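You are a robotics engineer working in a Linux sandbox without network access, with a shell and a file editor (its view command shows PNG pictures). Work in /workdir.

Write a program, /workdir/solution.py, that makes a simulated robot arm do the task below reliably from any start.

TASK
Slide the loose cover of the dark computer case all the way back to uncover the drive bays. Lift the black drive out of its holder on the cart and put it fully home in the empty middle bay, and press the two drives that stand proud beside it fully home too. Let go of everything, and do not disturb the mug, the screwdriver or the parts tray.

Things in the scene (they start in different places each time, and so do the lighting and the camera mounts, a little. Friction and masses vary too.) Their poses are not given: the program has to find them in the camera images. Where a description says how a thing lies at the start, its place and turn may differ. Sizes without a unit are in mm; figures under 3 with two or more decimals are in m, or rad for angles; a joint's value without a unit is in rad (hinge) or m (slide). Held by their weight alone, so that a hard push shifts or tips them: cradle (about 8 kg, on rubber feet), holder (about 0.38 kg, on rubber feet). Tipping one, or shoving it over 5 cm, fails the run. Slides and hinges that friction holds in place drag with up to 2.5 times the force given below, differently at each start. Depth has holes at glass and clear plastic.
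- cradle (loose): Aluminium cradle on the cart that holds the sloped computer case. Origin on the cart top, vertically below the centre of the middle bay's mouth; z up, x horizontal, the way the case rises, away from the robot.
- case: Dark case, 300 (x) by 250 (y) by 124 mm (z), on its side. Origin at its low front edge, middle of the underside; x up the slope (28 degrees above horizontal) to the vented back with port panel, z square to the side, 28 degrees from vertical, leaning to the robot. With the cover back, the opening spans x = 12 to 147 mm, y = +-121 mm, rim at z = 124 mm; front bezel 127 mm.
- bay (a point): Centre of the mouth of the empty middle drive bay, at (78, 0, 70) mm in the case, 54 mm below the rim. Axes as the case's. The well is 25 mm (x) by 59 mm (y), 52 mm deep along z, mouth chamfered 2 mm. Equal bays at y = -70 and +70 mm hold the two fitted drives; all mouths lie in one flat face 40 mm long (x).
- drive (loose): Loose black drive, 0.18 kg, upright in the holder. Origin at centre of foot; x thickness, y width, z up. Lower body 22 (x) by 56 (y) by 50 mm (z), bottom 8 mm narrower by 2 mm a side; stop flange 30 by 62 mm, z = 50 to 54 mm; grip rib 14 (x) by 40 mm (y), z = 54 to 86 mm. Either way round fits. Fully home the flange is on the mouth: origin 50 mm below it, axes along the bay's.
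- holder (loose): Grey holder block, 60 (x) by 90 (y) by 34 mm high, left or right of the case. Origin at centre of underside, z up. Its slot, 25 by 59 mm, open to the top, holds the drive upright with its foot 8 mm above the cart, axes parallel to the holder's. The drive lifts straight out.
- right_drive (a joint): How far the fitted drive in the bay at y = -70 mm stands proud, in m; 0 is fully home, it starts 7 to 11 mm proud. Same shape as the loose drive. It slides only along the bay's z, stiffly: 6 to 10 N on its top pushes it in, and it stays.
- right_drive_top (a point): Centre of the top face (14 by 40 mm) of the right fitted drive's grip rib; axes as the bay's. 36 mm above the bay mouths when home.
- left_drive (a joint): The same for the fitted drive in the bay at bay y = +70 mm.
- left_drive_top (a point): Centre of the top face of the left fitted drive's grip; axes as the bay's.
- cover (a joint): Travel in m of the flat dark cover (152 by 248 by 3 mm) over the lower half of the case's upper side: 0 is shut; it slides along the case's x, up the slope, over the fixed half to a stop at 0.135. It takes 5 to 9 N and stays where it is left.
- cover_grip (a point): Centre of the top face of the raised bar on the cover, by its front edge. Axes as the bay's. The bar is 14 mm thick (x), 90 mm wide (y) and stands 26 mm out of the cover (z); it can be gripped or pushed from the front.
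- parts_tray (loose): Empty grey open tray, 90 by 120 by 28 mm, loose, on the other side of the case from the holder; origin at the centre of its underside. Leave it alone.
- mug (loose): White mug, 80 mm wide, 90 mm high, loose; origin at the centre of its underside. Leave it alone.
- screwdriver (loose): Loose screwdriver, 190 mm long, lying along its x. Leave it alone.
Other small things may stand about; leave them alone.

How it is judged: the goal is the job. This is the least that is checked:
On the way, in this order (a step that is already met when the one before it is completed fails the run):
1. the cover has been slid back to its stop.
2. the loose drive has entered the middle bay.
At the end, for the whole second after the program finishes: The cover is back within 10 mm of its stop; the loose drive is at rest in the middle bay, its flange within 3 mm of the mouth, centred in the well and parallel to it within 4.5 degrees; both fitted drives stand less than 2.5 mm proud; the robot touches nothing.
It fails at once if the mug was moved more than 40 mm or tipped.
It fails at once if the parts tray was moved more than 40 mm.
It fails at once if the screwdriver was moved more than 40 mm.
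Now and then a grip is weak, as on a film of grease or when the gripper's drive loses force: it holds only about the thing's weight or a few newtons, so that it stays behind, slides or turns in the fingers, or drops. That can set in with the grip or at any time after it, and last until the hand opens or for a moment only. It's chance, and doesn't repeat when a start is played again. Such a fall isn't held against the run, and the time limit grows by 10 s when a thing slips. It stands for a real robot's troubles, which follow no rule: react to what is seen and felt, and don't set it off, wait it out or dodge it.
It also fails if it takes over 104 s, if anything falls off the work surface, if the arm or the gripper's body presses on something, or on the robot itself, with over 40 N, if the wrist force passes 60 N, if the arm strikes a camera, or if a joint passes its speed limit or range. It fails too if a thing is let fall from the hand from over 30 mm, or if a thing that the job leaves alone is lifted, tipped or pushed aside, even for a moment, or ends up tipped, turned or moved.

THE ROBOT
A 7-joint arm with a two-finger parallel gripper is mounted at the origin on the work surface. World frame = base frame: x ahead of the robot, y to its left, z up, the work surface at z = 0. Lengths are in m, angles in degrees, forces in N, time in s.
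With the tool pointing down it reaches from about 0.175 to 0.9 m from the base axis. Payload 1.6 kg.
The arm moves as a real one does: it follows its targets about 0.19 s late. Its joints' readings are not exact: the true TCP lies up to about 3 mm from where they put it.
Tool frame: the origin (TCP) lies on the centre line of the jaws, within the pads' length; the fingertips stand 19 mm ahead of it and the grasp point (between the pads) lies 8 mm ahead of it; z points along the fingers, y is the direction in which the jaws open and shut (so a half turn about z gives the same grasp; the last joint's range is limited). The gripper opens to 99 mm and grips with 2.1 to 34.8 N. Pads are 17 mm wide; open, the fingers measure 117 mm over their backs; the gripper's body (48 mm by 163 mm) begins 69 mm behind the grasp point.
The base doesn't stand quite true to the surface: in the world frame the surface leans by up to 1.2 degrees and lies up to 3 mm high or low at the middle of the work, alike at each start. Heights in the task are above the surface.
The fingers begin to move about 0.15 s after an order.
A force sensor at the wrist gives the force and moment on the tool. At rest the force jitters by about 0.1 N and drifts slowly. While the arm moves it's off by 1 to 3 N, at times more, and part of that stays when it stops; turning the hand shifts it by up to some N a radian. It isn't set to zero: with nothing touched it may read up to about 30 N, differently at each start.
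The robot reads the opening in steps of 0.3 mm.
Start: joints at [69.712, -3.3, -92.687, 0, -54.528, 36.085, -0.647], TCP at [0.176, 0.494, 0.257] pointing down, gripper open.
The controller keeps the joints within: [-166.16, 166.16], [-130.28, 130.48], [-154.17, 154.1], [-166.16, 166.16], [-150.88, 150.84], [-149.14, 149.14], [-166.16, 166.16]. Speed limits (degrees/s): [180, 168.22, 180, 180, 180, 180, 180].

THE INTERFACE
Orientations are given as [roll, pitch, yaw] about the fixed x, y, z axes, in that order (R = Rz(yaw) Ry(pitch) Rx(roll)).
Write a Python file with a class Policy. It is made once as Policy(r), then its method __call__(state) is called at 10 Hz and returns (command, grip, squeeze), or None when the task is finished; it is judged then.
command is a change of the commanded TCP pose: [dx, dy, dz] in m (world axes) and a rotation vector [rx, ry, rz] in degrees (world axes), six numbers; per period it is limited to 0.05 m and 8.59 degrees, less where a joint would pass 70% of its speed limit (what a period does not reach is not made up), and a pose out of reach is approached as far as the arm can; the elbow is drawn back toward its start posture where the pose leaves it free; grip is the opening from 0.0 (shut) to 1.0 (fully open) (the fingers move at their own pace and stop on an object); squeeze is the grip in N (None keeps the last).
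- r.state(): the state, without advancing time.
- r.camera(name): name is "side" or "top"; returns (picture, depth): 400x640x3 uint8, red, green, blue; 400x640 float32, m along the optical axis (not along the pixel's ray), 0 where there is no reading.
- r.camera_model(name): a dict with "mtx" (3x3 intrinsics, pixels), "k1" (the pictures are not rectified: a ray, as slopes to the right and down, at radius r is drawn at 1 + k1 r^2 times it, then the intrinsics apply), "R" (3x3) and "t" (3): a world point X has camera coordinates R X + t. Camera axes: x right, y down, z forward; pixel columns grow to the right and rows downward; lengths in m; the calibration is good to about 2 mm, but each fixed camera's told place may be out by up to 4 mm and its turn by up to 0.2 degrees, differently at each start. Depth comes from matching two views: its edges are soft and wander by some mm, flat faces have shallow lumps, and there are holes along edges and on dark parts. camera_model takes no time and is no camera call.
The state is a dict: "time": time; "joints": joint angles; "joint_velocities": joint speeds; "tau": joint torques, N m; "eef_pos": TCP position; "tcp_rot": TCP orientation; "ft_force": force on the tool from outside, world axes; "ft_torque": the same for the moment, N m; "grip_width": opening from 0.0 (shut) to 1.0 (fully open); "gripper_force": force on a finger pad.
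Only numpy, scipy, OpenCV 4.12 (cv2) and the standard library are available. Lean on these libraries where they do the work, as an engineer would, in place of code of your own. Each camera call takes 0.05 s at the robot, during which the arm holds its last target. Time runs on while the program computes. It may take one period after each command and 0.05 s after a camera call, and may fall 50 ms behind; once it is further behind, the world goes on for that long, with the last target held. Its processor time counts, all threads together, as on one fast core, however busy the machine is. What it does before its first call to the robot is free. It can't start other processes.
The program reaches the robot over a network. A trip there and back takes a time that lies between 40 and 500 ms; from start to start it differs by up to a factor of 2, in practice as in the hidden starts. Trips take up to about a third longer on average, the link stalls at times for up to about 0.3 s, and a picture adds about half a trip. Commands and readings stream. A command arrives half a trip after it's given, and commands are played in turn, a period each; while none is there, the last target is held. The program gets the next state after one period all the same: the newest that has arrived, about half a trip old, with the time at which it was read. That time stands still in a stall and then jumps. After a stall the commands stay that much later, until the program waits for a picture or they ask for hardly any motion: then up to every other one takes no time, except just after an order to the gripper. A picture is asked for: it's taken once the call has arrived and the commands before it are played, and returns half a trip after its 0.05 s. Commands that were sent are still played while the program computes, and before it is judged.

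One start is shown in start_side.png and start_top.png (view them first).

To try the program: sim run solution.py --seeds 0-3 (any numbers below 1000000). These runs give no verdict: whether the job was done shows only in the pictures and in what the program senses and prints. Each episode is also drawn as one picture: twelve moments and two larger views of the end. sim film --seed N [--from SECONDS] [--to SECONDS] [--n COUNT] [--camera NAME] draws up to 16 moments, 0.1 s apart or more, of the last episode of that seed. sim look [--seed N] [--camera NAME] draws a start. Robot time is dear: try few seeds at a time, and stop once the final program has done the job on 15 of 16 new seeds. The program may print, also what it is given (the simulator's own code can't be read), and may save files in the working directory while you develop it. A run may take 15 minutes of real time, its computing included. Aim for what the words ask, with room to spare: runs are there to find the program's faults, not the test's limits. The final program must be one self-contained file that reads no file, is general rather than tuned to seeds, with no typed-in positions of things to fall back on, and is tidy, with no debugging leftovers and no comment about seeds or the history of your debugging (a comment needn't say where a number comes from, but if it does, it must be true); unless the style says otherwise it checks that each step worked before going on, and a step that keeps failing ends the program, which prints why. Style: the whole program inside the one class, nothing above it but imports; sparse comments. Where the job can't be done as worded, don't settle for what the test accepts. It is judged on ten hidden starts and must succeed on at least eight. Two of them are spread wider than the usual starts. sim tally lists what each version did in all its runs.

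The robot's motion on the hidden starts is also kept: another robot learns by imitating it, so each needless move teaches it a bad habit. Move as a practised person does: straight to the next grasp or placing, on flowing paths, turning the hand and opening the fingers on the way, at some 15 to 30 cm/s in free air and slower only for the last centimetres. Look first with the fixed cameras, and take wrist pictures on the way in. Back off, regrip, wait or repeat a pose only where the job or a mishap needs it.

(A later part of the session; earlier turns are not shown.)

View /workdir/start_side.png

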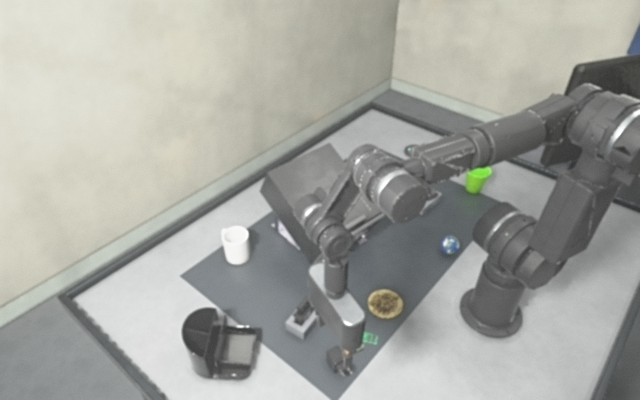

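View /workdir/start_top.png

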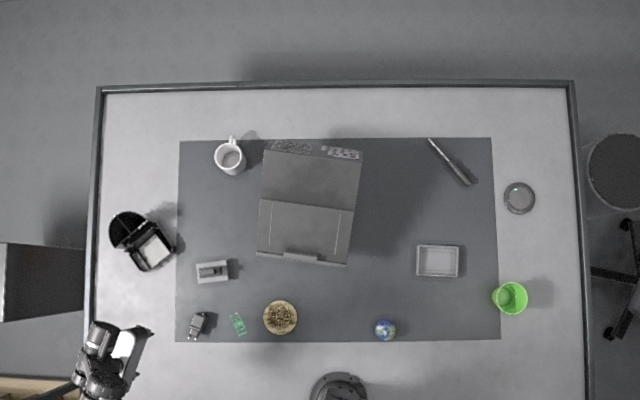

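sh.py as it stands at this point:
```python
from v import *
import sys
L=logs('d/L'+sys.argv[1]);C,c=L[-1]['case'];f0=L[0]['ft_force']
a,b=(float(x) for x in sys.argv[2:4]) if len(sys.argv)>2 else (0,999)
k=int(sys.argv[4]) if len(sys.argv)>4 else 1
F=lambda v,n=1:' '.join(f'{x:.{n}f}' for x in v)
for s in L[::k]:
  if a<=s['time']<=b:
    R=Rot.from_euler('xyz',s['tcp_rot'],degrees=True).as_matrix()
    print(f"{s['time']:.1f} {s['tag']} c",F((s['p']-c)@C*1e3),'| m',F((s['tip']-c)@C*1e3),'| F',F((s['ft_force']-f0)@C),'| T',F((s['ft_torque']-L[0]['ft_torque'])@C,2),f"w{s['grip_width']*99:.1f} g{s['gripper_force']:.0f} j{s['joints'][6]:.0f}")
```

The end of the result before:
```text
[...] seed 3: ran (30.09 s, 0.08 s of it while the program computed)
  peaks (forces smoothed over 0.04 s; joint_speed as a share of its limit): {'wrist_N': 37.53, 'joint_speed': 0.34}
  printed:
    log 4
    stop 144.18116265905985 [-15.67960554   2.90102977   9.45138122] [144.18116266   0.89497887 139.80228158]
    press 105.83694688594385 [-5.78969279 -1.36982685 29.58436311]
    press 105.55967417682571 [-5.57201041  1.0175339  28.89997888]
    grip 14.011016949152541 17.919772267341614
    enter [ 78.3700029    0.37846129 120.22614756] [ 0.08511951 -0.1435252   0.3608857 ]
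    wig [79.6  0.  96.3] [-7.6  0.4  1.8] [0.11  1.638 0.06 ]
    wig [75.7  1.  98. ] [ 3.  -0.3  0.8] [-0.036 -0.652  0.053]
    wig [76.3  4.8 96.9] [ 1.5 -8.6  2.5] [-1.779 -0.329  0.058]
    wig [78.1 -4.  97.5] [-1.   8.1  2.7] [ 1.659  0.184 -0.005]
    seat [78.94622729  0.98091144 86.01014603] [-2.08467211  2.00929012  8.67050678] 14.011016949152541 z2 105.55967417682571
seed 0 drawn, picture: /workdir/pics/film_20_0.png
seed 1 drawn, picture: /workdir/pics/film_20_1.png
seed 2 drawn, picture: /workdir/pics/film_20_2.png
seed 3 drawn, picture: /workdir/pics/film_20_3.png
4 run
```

```bash
cd /workdir; python3 sh.py 5 14.3 21.5; echo; python3 sh.py 3 13 99 | grep -E "grip|enter|seat|open" | head -90
```

View /workdir/pics/film_20_0.png

```text
14.3 carry c -34.9 -297.7 78.5 | m -35.5 -297.7 76.5 | F -1.0 0.7 -0.6 | T 0.12 -0.46 -0.06 w14.0 g19 j-146
14.4 carry c -30.7 -297.7 86.4 | m -35.6 -297.7 76.4 | F 0.5 0.2 2.4 | T -0.02 0.06 0.02 w14.0 g18 j-146
14.5 carry c -26.1 -297.7 95.0 | m -35.4 -297.7 76.3 | F 2.3 1.4 -0.5 | T 0.22 -0.52 -0.07 w14.0 g18 j-146
14.6 carry c -21.6 -297.7 103.6 | m -35.4 -297.7 76.0 | F 0.5 0.0 -0.0 | T -0.03 -0.22 0.03 w14.0 g6 j-146
14.7 carry c -15.7 -297.7 114.6 | m -35.6 -297.1 77.1 | F 0.7 0.5 -1.4 | T 0.07 -0.38 -0.00 w14.0 g6 j-146
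14.8 carry c -6.7 -297.7 131.5 | m -33.5 -296.7 82.0 | F 0.7 0.8 -0.7 | T 0.04 -0.27 -0.02 w14.0 g6 j-146
14.9 carry c 5.2 -297.7 153.9 | m -29.1 -296.6 89.8 | F -1.1 -0.5 -0.6 | T -0.04 -0.02 0.03 w14.0 g6 j-146
15.0 carry c 17.7 -297.7 177.5 | m -23.9 -296.8 98.5 | F -0.9 -0.4 0.0 | T -0.05 0.03 0.03 w4.7 g0 j-146
15.1 carry c 27.9 -296.7 196.5 | m -20.1 -296.8 105.9 | F -1.0 0.4 0.2 | T -0.06 0.04 0.02 w1.0 g0 j-146
15.2 carry c 36.3 -290.4 210.8 | m -13.1 -297.0 119.8 | F 0.0 0.5 -0.2 | T -0.03 0.02 0.03 w0.3 g0 j-145
15.3 carry c 43.7 -278.3 221.7 | m -2.6 -297.5 139.0 | F -1.2 -0.2 -0.3 | T -0.06 0.03 0.04 w0.3 g0 j-145
15.4 carry c 50.3 -259.2 229.7 | m 10.7 -297.8 162.4 | F 0.2 -0.6 0.9 | T -0.06 0.05 0.04 w0.3 g0 j-145
15.5 carry c 55.9 -233.4 234.0 | m 21.5 -297.6 181.7 | F 0.2 -0.6 0.8 | T -0.08 0.06 0.05 w0.3 g0 j-145
15.6 carry c 59.6 -206.5 234.6 | m 31.3 -294.2 199.2 | F 0.1 -0.7 0.1 | T -0.08 0.12 0.06 w0.3 g0 j-144
15.7 carry c 62.2 -179.5 233.0 | m 40.3 -285.2 214.3 | F 0.6 -0.6 0.7 | T -0.10 0.14 0.08 w0.3 g0 j-143
15.8 carry c 64.6 -152.6 231.1 | m 46.7 -272.4 223.8 | F -0.2 -0.3 0.4 | T -0.09 0.17 0.09 w0.3 g0 j-142
15.9 carry c 67.0 -125.6 229.1 | m 53.3 -250.3 231.5 | F -0.2 0.3 -0.4 | T -0.08 0.21 0.08 w0.3 g0 j-139
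16.0 carry c 69.3 -98.6 227.2 | m 57.3 -232.1 234.6 | F -0.2 -0.3 0.4 | T -0.06 0.23 0.09 w0.3 g0 j-137
16.1 carry c 71.7 -71.6 225.2 | m 61.7 -203.9 236.1 | F 0.2 0.3 0.1 | T -0.04 0.27 0.09 w0.3 g0 j-133
16.2 carry c 74.1 -44.8 223.2 | m 64.9 -174.9 235.0 | F -0.7 -0.6 -0.4 | T -0.04 0.31 0.10 w0.3 g0 j-129
16.3 carry c 76.0 -22.6 218.2 | m 67.5 -145.7 233.2 | F -0.3 -1.0 0.2 | T -0.06 0.35 0.10 w0.3 g0 j-124
16.4 carry c 77.2 -8.6 209.6 | m 69.6 -125.0 231.8 | F -0.9 -0.7 0.1 | T -0.03 0.37 0.10 w0.3 g0 j-121
16.5 carry c 77.9 -1.5 198.0 | m 72.3 -93.6 229.6 | F -0.0 0.1 0.3 | T -0.04 0.39 0.11 w0.3 g0 j-115
16.6 carry c 78.0 0.0 183.8 | m 74.2 -66.9 227.5 | F -0.7 -0.2 0.3 | T 0.01 0.42 0.10 w0.3 g0 j-109
16.7 carry c 78.0 -0.0 169.2 | m 76.7 -40.7 223.9 | F -0.5 1.1 0.4 | T 0.02 0.44 0.12 w0.3 g0 j-104
16.8 carry c 78.0 -0.0 157.6 | m 78.4 -23.4 218.4 | F 0.0 0.9 0.3 | T 0.02 0.46 0.13 w0.3 g0 j-100
16.9 carry c 78.0 -0.0 151.9 | m 79.5 -11.4 210.4 | F 0.5 0.4 0.1 | T 0.01 0.46 0.12 w0.3 g0 j-97
17.0 carry c 78.0 0.0 147.0 | m 80.5 -3.7 196.3 | F 0.3 -0.2 0.5 | T 0.00 0.46 0.13 w0.3 g0 j-95
17.1 carry c 78.0 -0.0 142.2 | m 80.2 -2.1 186.3 | F 0.6 -0.1 0.4 | T -0.01 0.45 0.12 w0.3 g0 j-95
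17.2 carry c 78.0 0.0 138.0 | m 78.0 -1.0 168.0 | F -0.1 -0.3 -0.7 | T -0.01 0.46 0.12 w0.3 g0 j-94
17.3 enter c 78.0 0.0 138.0 | m 77.1 -0.6 158.5 | F -0.5 0.0 -0.3 | T -0.02 0.48 0.12 w0.3 g0 j-94
17.4 enter c 78.0 0.0 138.0 | m 77.8 -0.3 151.7 | F -0.5 -0.1 -0.0 | T -0.03 0.46 0.11 w0.3 g0 j-94
17.5 enter c 78.0 0.0 138.0 | m 78.7 -0.0 146.7 | F -0.4 -0.1 -0.4 | T -0.03 0.46 0.12 w0.3 g0 j-94
17.6 enter c 78.0 0.0 138.0 | m 78.7 0.1 142.6 | F -0.6 0.2 -0.6 | T -0.03 0.47 0.12 w0.3 g0 j-94
17.7 enter c 78.0 0.0 136.8 | m 78.1 0.3 139.7 | F -0.7 0.0 0.0 | T -0.01 0.48 0.12 w0.3 g0 j-94
17.8 enter c 78.0 0.0 135.6 | m 78.3 0.4 139.0 | F -0.4 0.2 0.1 | T -0.01 0.46 0.12 w0.3 g0 j-94
17.9 enter c 78.0 0.0 134.4 | m 78.6 0.4 138.9 | F -0.4 0.3 0.1 | T -0.00 0.46 0.12 w0.3 g0 j-94
18.0 enter c 78.0 0.0 134.3 | m 78.8 0.4 138.8 | F -0.3 0.2 0.2 | T -0.02 0.46 0.12 w0.3 g0 j-94
18.1 enter c 78.0 0.0 133.7 | m 78.7 0.4 138.2 | F -0.3 0.1 0.2 | T -0.01 0.46 0.13 w0.3 g0 j-94
18.2 enter c 78.0 0.0 132.5 | m 78.5 0.4 136.9 | F -0.6 -0.1 0.0 | T -0.00 0.46 0.12 w0.3 g0 j-94
18.3 enter c 78.0 0.0 131.3 | m 78.2 0.4 135.6 | F -0.1 -0.2 0.0 | T -0.02 0.46 0.12 w0.3 g0 j-94
18.4 enter c 78.0 0.0 130.5 | m 78.1 0.4 135.0 | F -0.1 -0.0 0.2 | T -0.03 0.46 0.13 w0.3 g0 j-94
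18.5 enter c 78.0 0.0 129.9 | m 78.3 0.4 134.4 | F -0.2 -0.2 0.2 | T -0.04 0.44 0.12 w0.3 g0 j-94
18.6 enter c 78.0 0.0 129.2 | m 78.4 0.4 133.7 | F -0.1 0.0 0.4 | T -0.04 0.47 0.13 w0.3 g0 j-94
18.7 enter c 78.0 0.0 128.1 | m 78.4 0.4 132.6 | F -0.1 -0.0 -0.1 | T -0.03 0.45 0.13 w0.3 g0 j-94
18.8 enter c 78.0 0.0 126.9 | m 78.2 0.4 131.4 | F -0.1 0.3 0.1 | T -0.02 0.46 0.11 w0.3 g0 j-94
18.9 enter c 78.0 0.0 126.2 | m 78.2 0.4 130.7 | F -0.0 -0.1 -0.1 | T -0.03 0.45 0.12 w0.3 g0 j-94
19.0 enter c 78.0 0.0 125.6 | m 78.3 0.4 130.1 | F -0.2 -0.3 0.0 | T -0.02 0.45 0.12 w0.3 g0 j-94
19.1 enter c 78.0 0.0 124.6 | m 78.4 0.4 129.1 | F -0.1 -0.1 0.1 | T -0.01 0.46 0.13 w0.3 g0 j-94
19.2 enter c 78.0 0.0 123.7 | m 78.3 0.3 128.2 | F -0.2 0.0 0.2 | T -0.02 0.46 0.11 w0.3 g0 j-94
19.3 enter c 78.0 0.0 122.7 | m 78.2 0.3 127.2 | F -0.4 0.1 0.1 | T -0.03 0.47 0.12 w0.3 g0 j-94
19.4 enter c 78.0 0.0 121.8 | m 78.2 0.3 126.3 | F -0.4 0.0 -0.0 | T -0.03 0.46 0.13 w0.3 g0 j-94
19.5 enter c 78.0 0.0 121.1 | m 78.3 0.3 125.6 | F -0.1 -0.0 0.0 | T -0.01 0.46 0.13 w0.3 g0 j-94
19.6 enter c 78.0 0.0 120.3 | m 78.3 0.3 124.8 | F -0.1 0.3 -0.0 | T -0.01 0.45 0.13 w0.3 g0 j-94
19.7 enter c 78.0 0.0 119.2 | m 78.3 0.3 123.7 | F -0.1 0.1 0.3 | T -0.01 0.46 0.12 w0.3 g0 j-94
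19.8 enter c 78.0 0.0 118.3 | m 78.2 0.3 122.8 | F -0.2 0.3 0.2 | T -0.01 0.46 0.14 w0.3 g0 j-94
19.9 enter c 78.0 0.0 117.5 | m 78.2 0.3 122.0 | F -0.2 0.0 0.1 | T -0.02 0.45 0.13 w0.3 g0 j-94
20.0 enter c 78.0 0.0 116.8 | m 78.3 0.3 121.3 | F -0.1 0.2 0.1 | T -0.03 0.46 0.13 w0.3 g0 j-94
20.1 wig c 78.0 0.0 114.2 | m 78.3 0.3 120.4 | F -0.1 0.0 0.1 | T -0.02 0.46 0.13 w0.3 g0 j-94
20.2 wig c 78.1 0.1 110.6 | m 78.3 0.3 119.3 | F -0.3 0.2 0.2 | T -0.02 0.46 0.12 w0.3 g0 j-94
20.3 wig c 78.2 0.1 106.9 | m 78.3 0.4 118.6 | F -0.2 0.0 0.1 | T -0.02 0.45 0.12 w0.3 g0 j-94
20.4 wig c 78.2 0.2 103.2 | m 78.3 0.4 117.5 | F -0.3 0.1 0.2 | T -0.04 0.46 0.12 w0.3 g0 j-94
20.5 wig c 78.3 0.2 99.5 | m 78.6 0.4 116.6 | F -0.1 0.0 0.1 | T -0.02 0.46 0.12 w0.3 g0 j-94
20.6 wig c 78.3 0.3 97.0 | m 78.7 0.4 113.4 | F 0.1 0.1 -0.0 | T -0.02 0.45 0.12 w0.3 g0 j-94
20.7 wig c 80.0 0.3 97.0 | m 78.5 0.5 110.1 | F 0.0 0.2 -0.3 | T -0.02 0.45 0.12 w0.3 g0 j-94
20.8 wig c 82.7 0.3 97.0 | m 78.3 0.6 105.8 | F -0.5 -0.1 0.4 | T -0.02 0.47 0.13 w0.3 g0 j-94
20.9 wig c 84.3 0.3 97.0 | m 78.3 0.6 102.2 | F -0.5 -0.1 -0.3 | T -0.02 0.46 0.12 w0.3 g0 j-94
21.0 wig c 84.3 0.3 97.0 | m 78.2 0.7 99.7 | F -0.2 -0.2 0.1 | T -0.02 0.46 0.13 w0.3 g0 j-94
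21.1 wig c 84.3 0.3 97.0 | m 78.1 0.7 97.6 | F -0.3 0.0 -0.2 | T -0.03 0.47 0.12 w0.3 g0 j-94
21.2 wig c 84.3 0.3 97.0 | m 80.9 0.7 97.4 | F 0.0 0.0 0.4 | T -0.03 0.45 0.13 w0.3 g0 j-94
21.3 wig c 84.3 0.3 97.0 | m 83.5 0.8 97.5 | F -0.4 0.5 0.1 | T -0.02 0.46 0.12 w0.3 g0 j-94
21.4 wig c 84.3 0.3 97.0 | m 84.4 0.8 97.4 | F -0.2 0.3 0.2 | T -0.02 0.44 0.13 w0.3 g0 j-94
21.5 wig c 84.3 0.3 97.0 | m 84.4 0.8 97.3 | F -0.4 0.3 0.1 | T -0.02 0.45 0.13 w0.3 g0 j-94

13.6 grip c -123.0 -331.2 121.3 | m -111.9 -331.0 140.8 | F -0.1 0.0 -0.1 | T -0.03 0.02 -0.03 w44.7 g0 j-114
13.7 grip c -123.0 -331.2 121.3 | m -115.8 -331.1 133.6 | F 0.2 0.3 -0.1 | T -0.02 0.02 -0.01 w44.7 g0 j-114
13.8 grip c -123.0 -331.2 121.3 | m -118.7 -331.1 128.8 | F 0.3 -0.4 -0.8 | T -0.03 0.03 -0.01 w44.7 g0 j-114
13.9 grip c -123.0 -331.2 121.3 | m -121.9 -330.9 123.9 | F -0.1 0.3 -0.4 | T -0.02 0.03 -0.02 w44.7 g0 j-114
14.0 grip c -123.0 -331.2 121.3 | m -122.4 -331.0 122.5 | F 0.2 0.2 -0.2 | T -0.02 0.02 -0.01 w44.7 g0 j-114
14.1 grip c -123.0 -331.2 121.3 | m -122.2 -331.2 122.2 | F 0.2 0.3 -0.0 | T -0.01 0.02 -0.02 w31.7 g0 j-114
17.4 enter c 78.0 -0.0 138.0 | m 77.4 -0.7 155.5 | F -0.8 0.2 -1.3 | T -0.04 0.46 -0.05 w14.0 g18 j-85
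17.5 enter c 78.0 -0.0 138.0 | m 78.2 -0.3 151.1 | F -0.4 0.3 -1.4 | T -0.03 0.46 -0.05 w14.0 g18 j-85
17.6 enter c 78.0 -0.0 138.0 | m 79.0 0.0 146.0 | F -0.7 0.5 -0.9 | T -0.03 0.45 -0.06 w14.0 g18 j-85
17.7 enter c 78.0 0.0 136.9 | m 78.6 0.2 141.4 | F -0.3 0.7 -1.4 | T -0.04 0.46 -0.07 w14.0 g18 j-85
17.8 enter c 78.0 0.0 135.7 | m 78.1 0.2 139.4 | F -0.5 0.5 -1.2 | T -0.03 0.47 -0.06 w14.0 g18 j-85
17.9 enter c 78.0 0.0 134.5 | m 78.5 0.3 138.9 | F -0.4 0.6 -1.0 | T -0.03 0.46 -0.04 w14.0 g18 j-85
18.0 enter c 78.0 0.0 134.3 | m 78.9 0.4 138.8 | F -0.6 0.5 -1.0 | T -0.04 0.47 -0.04 w14.0 g18 j-85
18.1 enter c 78.0 0.0 133.6 | m 79.0 0.4 138.1 | F -0.5 0.4 -0.9 | T -0.02 0.46 -0.05 w14.0 g18 j-85
18.2 enter c 78.0 0.0 132.4 | m 78.6 0.4 136.7 | F -0.3 0.2 -0.8 | T -0.03 0.47 -0.06 w14.0 g18 j-85
18.3 enter c 78.0 0.0 131.2 | m 78.4 0.5 135.5 | F -0.4 0.1 -1.2 | T -0.04 0.46 -0.04 w14.0 g18 j-85
18.4 enter c 78.0 0.0 130.2 | m 78.3 0.5 134.7 | F -0.6 0.3 -0.9 | T -0.04 0.46 -0.05 w14.0 g18 j-85
18.5 enter c 78.0 0.0 129.5 | m 78.5 0.5 134.0 | F -0.6 0.3 -0.7 | T -0.04 0.46 -0.05 w14.0 g18 j-85
18.6 enter c 78.0 0.0 128.7 | m 78.5 0.6 133.2 | F -0.5 0.3 -1.1 | T -0.04 0.47 -0.05 w14.0 g18 j-85
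18.7 enter c 78.0 0.0 127.8 | m 78.5 0.6 132.3 | F -0.5 -0.1 -1.1 | T -0.05 0.46 -0.05 w14.0 g18 j-85
18.8 enter c 78.0 0.0 126.6 | m 78.3 0.6 131.0 | F -0.4 0.1 -1.1 | T -0.04 0.46 -0.06 w14.0 g18 j-85
18.9 enter c 78.0 0.0 125.6 | m 78.3 0.7 130.1 | F -0.4 -0.0 -0.9 | T -0.03 0.47 -0.05 w14.0 g18 j-85
19.0 enter c 78.0 0.0 124.8 | m 78.4 0.7 129.3 | F -0.6 -0.0 -0.9 | T -0.04 0.46 -0.05 w14.0 g18 j-85
19.1 enter c 78.0 0.0 124.0 | m 78.4 0.6 128.5 | F -0.8 -0.1 -1.1 | T -0.04 0.46 -0.05 w14.0 g18 j-85
19.2 enter c 78.0 0.0 122.8 | m 78.4 0.5 127.3 | F -0.3 0.2 -1.1 | T -0.03 0.46 -0.06 w14.0 g18 j-85
19.3 enter c 78.0 0.0 122.0 | m 78.4 0.4 126.5 | F -0.5 0.0 -1.2 | T -0.02 0.47 -0.04 w14.0 g18 j-85
19.4 enter c 78.0 0.0 121.0 | m 78.4 0.4 125.5 | F -0.7 0.9 1.8 | T 0.05 0.52 -0.06 w14.0 g18 j-85
19.5 enter c 78.0 0.1 120.5 | m 78.8 0.5 125.0 | F -0.8 3.0 8.9 | T 0.33 0.55 -0.04 w14.0 g18 j-85
19.6 enter c 78.0 0.3 120.2 | m 79.1 0.6 124.7 | F -2.4 4.8 14.2 | T 0.54 0.88 -0.02 w14.0 g18 j-85
19.7 enter c 77.9 0.6 119.7 | m 79.4 0.9 124.2 | F -2.5 5.3 14.7 | T 0.66 0.91 -0.03 w14.0 g18 j-85
19.8 enter c 77.8 1.0 119.1 | m 79.5 1.2 123.6 | F -3.2 7.5 20.0 | T 1.10 1.07 -0.02 w14.0 g18 j-85
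19.9 enter c 77.7 1.6 118.7 | m 79.6 1.7 123.2 | F -3.8 8.9 22.6 | T 1.34 1.18 0.00 w14.0 g18 j-85
20.0 enter c 77.5 2.2 118.4 | m 79.7 2.1 122.9 | F -4.0 9.1 22.9 | T 1.42 1.22 0.01 w14.0 g18 j-85
20.1 enter c 77.4 2.8 118.0 | m 79.7 2.6 122.5 | F -4.2 10.1 23.9 | T 1.49 1.27 0.01 w14.0 g18 j-85
20.2 enter c 77.2 3.4 117.6 | m 79.7 3.1 122.1 | F -3.8 9.9 23.2 | T 1.47 1.24 0.02 w14.0 g18 j-85
20.3 enter c 77.1 4.0 117.1 | m 79.7 3.8 121.6 | F -3.9 9.5 21.7 | T 1.43 1.22 0.01 w14.0 g18 j-84
20.4 enter c 76.9 4.5 116.8 | m 79.7 4.2 121.3 | F -3.9 8.9 20.1 | T 1.27 1.23 0.02 w14.0 g18 j-84
25.6 seat c 79.7 4.7 97.0 | m 79.3 -0.7 97.2 | F -2.2 4.5 -0.3 | T 0.94 0.85 0.00 w14.0 g18 j-85
25.7 seat c 79.7 4.7 97.0 | m 79.3 -0.4 97.2 | F -2.2 2.1 -1.6 | T 0.46 0.86 -0.01 w14.0 g18 j-85
25.8 seat c 79.7 4.7 97.0 | m 79.3 0.4 97.2 | F -1.9 0.1 -1.2 | T -0.13 0.82 -0.02 w14.0 g8 j-85
25.9 seat c 79.7 4.7 97.0 | m 79.3 2.4 97.2 | F -2.0 -3.2 0.5 | T -0.80 0.79 -0.02 w14.0 g8 j-84
26.0 seat c 79.6 4.5 93.0 | m 79.4 3.3 97.2 | F -2.6 -3.8 1.0 | T -0.82 0.92 -0.01 w14.0 g8 j-84
26.1 seat c 79.5 4.3 90.6 | m 79.4 3.9 97.2 | F -3.2 -3.9 1.0 | T -0.86 0.99 0.00 w14.0 g8 j-84
26.2 seat c 79.5 4.1 89.2 | m 79.4 4.2 97.2 | F -3.0 -4.0 1.2 | T -0.87 0.98 -0.01 w14.0 g8 j-84
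26.3 seat c 79.4 3.8 88.3 | m 79.4 4.3 96.8 | F -3.0 -4.3 1.4 | T -0.98 1.01 0.01 w14.0 g8 j-84
26.4 seat c 79.3 3.5 87.5 | m 79.4 4.3 95.0 | F -3.1 -4.4 1.4 | T -0.97 0.97 0.01 w14.0 g8 j-84
26.5 seat c 79.2 3.1 86.7 | m 79.4 4.2 92.3 | F -3.0 -6.2 3.7 | T -1.23 0.91 -0.01 w14.0 g8 j-84
26.6 seat c 79.2 2.7 86.7 | m 79.4 3.9 90.6 | F -2.8 -5.8 5.3 | T -1.13 0.98 -0.02 w14.0 g8 j-84
26.7 seat c 79.1 2.4 86.0 | m 79.4 3.7 89.5 | F -3.2 -4.9 5.6 | T -0.90 1.01 -0.03 w14.0 g8 j-84
26.8 seat c 79.0 2.1 85.5 | m 79.4 3.6 89.0 | F -3.3 -4.8 6.2 | T -0.86 1.03 -0.04 w14.0 g8 j-84
26.8 seat c 78.9 1.8 85.5 | m 79.4 3.6 89.0 | F -3.3 -4.8 6.2 | T -0.86 1.03 -0.04 w14.0 g8 j-84
27.0 seat c 78.7 1.7 84.7 | m 79.3 3.2 87.6 | F -3.6 -2.9 5.1 | T -0.54 1.08 -0.04 w14.0 g8 j-84
27.1 seat c 78.6 1.5 83.9 | m 79.3 3.1 87.2 | F -3.6 -2.7 4.7 | T -0.44 1.09 -0.03 w14.0 g8 j-84
27.2 seat c 78.5 1.4 83.3 | m 79.3 3.0 86.8 | F -3.6 -2.3 4.0 | T -0.36 1.09 -0.03 w14.0 g8 j-84
27.3 seat c 78.3 1.4 82.9 | m 79.3 2.9 86.4 | F -3.7 -1.5 3.4 | T -0.25 1.11 -0.03 w14.0 g8 j-84
27.4 seat c 78.2 1.4 82.5 | m 79.3 2.8 86.0 | F -3.6 -1.2 3.1 | T -0.21 1.09 -0.02 w14.0 g8 j-84
27.5 seat c 78.1 1.4 81.8 | m 79.3 2.7 85.3 | F -3.6 -1.3 3.1 | T -0.19 1.07 -0.03 w14.0 g8 j-84
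27.6 seat c 78.0 1.4 81.0 | m 79.2 2.5 84.2 | F -3.0 -0.5 1.8 | T -0.07 0.96 -0.02 w14.0 g8 j-84
27.7 seat c 78.0 1.4 80.2 | m 79.2 2.3 83.6 | F -2.7 -0.1 1.4 | T -0.00 0.89 -0.01 w14.0 g8 j-84
27.8 seat c 77.9 1.4 79.6 | m 79.2 2.2 83.1 | F -2.2 0.3 1.2 | T 0.04 0.84 -0.01 w14.0 g8 j-84
27.9 seat c 77.9 1.4 79.1 | m 79.1 2.1 82.6 | F -2.3 -0.4 3.7 | T -0.09 0.80 -0.01 w14.0 g8 j-84
28.0 seat c 77.9 1.3 78.6 | m 79.1 1.8 82.1 | F -2.2 -2.3 5.7 | T -0.43 0.81 -0.01 w14.0 g8 j-84
28.1 seat c 77.9 1.1 77.9 | m 79.1 1.4 81.4 | F -2.0 -3.4 6.6 | T -0.62 0.79 0.01 w14.0 g8 j-84
28.2 open c 79.0 1.0 80.8 | m 79.0 1.0 80.8 | F -2.1 -4.5 7.3 | T -0.78 0.76 0.00 w14.0 g8 j-84
28.3 open c 79.0 1.0 80.8 | m 79.0 0.7 80.2 | F -2.5 -4.9 11.7 | T -0.85 0.79 0.04 w14.0 g8 j-84
28.4 open c 79.0 1.0 80.8 | m 79.0 0.7 80.1 | F -5.0 -3.9 17.7 | T -0.72 1.21 0.03 w14.0 g8 j-84
28.5 open c 79.0 1.0 80.8 | m 79.0 0.7 80.0 | F -5.0 -2.4 15.6 | T -0.50 1.24 -0.00 w14.0 g8 j-84
28.6 open c 79.0 1.0 80.8 | m 80.4 1.2 80.0 | F 0.6 0.3 0.3 | T -0.05 0.29 -0.04 w19.7 g0 j-84
28.7 open c 79.0 1.0 84.1 | m 80.7 1.4 80.2 | F 0.1 0.3 0.1 | T -0.04 0.32 -0.05 w34.0 g0 j-85
28.8 open c 79.0 1.0 94.0 | m 80.2 1.3 80.5 | F 0.1 0.3 0.0 | T -0.03 0.32 -0.05 w35.4 g0 j-85
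28.9 open c 79.0 1.0 110.6 | m 79.9 1.3 80.7 | F 0.2 0.3 0.0 | T -0.03 0.32 -0.07 w35.7 g0 j-85
29.0 open c 79.0 1.0 130.1 | m 79.6 1.3 81.2 | F 0.3 0.4 -0.3 | T -0.04 0.32 -0.05 w35.7 g0 j-85
29.1 open c 77.8 1.0 149.5 | m 79.3 1.2 83.9 | F 0.3 0.4 -0.5 | T -0.04 0.31 -0.05 w35.7 g0 j-85
29.2 open c 73.8 0.9 168.5 | m 79.1 0.9 89.6 | F -0.6 0.7 -0.5 | T -0.05 0.31 -0.05 w35.7 g0 j-85
29.3 open c 67.0 0.9 186.8 | m 79.1 0.9 104.5 | F -0.1 0.0 -0.2 | T -0.06 0.33 -0.04 w35.7 g0 j-85
29.4 open c 55.3 0.7 206.6 | m 79.9 1.0 120.5 | F 0.3 0.6 -0.2 | T -0.03 0.31 -0.04 w35.7 g0 j-85
29.5 open c 39.3 0.5 224.9 | m 80.1 1.0 134.7 | F -0.1 0.4 -0.5 | T -0.05 0.30 -0.04 w35.7 g0 j-85
29.6 open c 22.3 0.3 240.2 | m 77.5 1.1 158.5 | F 1.1 -0.1 -0.4 | T -0.04 0.30 -0.04 w35.7 g0 j-85
29.7 open c 9.9 0.1 251.2 | m 71.4 1.2 178.8 | F 0.5 0.6 0.3 | T -0.06 0.30 -0.04 w35.7 g0 j-84
29.8 open c 2.5 0.0 257.8 | m 62.5 1.4 196.2 | F 0.6 0.4 0.2 | T -0.03 0.29 -0.04 w35.7 g0 j-84
29.9 open c 0.0 0.0 260.0 | m 48.3 1.3 216.5 | F 0.7 0.5 0.0 | T -0.04 0.30 -0.05 w35.7 g0 j-84
30.0 open c 0.0 0.0 260.0 | m 33.5 1.2 233.3 | F 0.6 0.4 0.3 | T -0.04 0.33 -0.05 w35.7 g0 j-84
30.1 open c 0.0 0.0 260.0 | m 22.6 1.1 244.7 | F 0.0 0.7 0.2 | T -0.04 0.34 -0.05 w35.7 g0 j-84
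30.2 open c 0.0 0.0 260.0 | m 12.1 1.0 255.1 | F -0.3 0.4 0.7 | T -0.05 0.34 -0.05 w35.7 g0 j-83
30.3 open c 0.0 0.0 260.0 | m 6.5 0.9 259.9 | F 0.1 0.2 0.6 | T -0.05 0.34 -0.06 w35.7 g0 j-83
30.4 open c 0.0 0.0 260.0 | m 3.3 0.6 260.6 | F 0.6 0.2 -0.0 | T -0.05 0.33 -0.04 w35.7 g0 j-83
```

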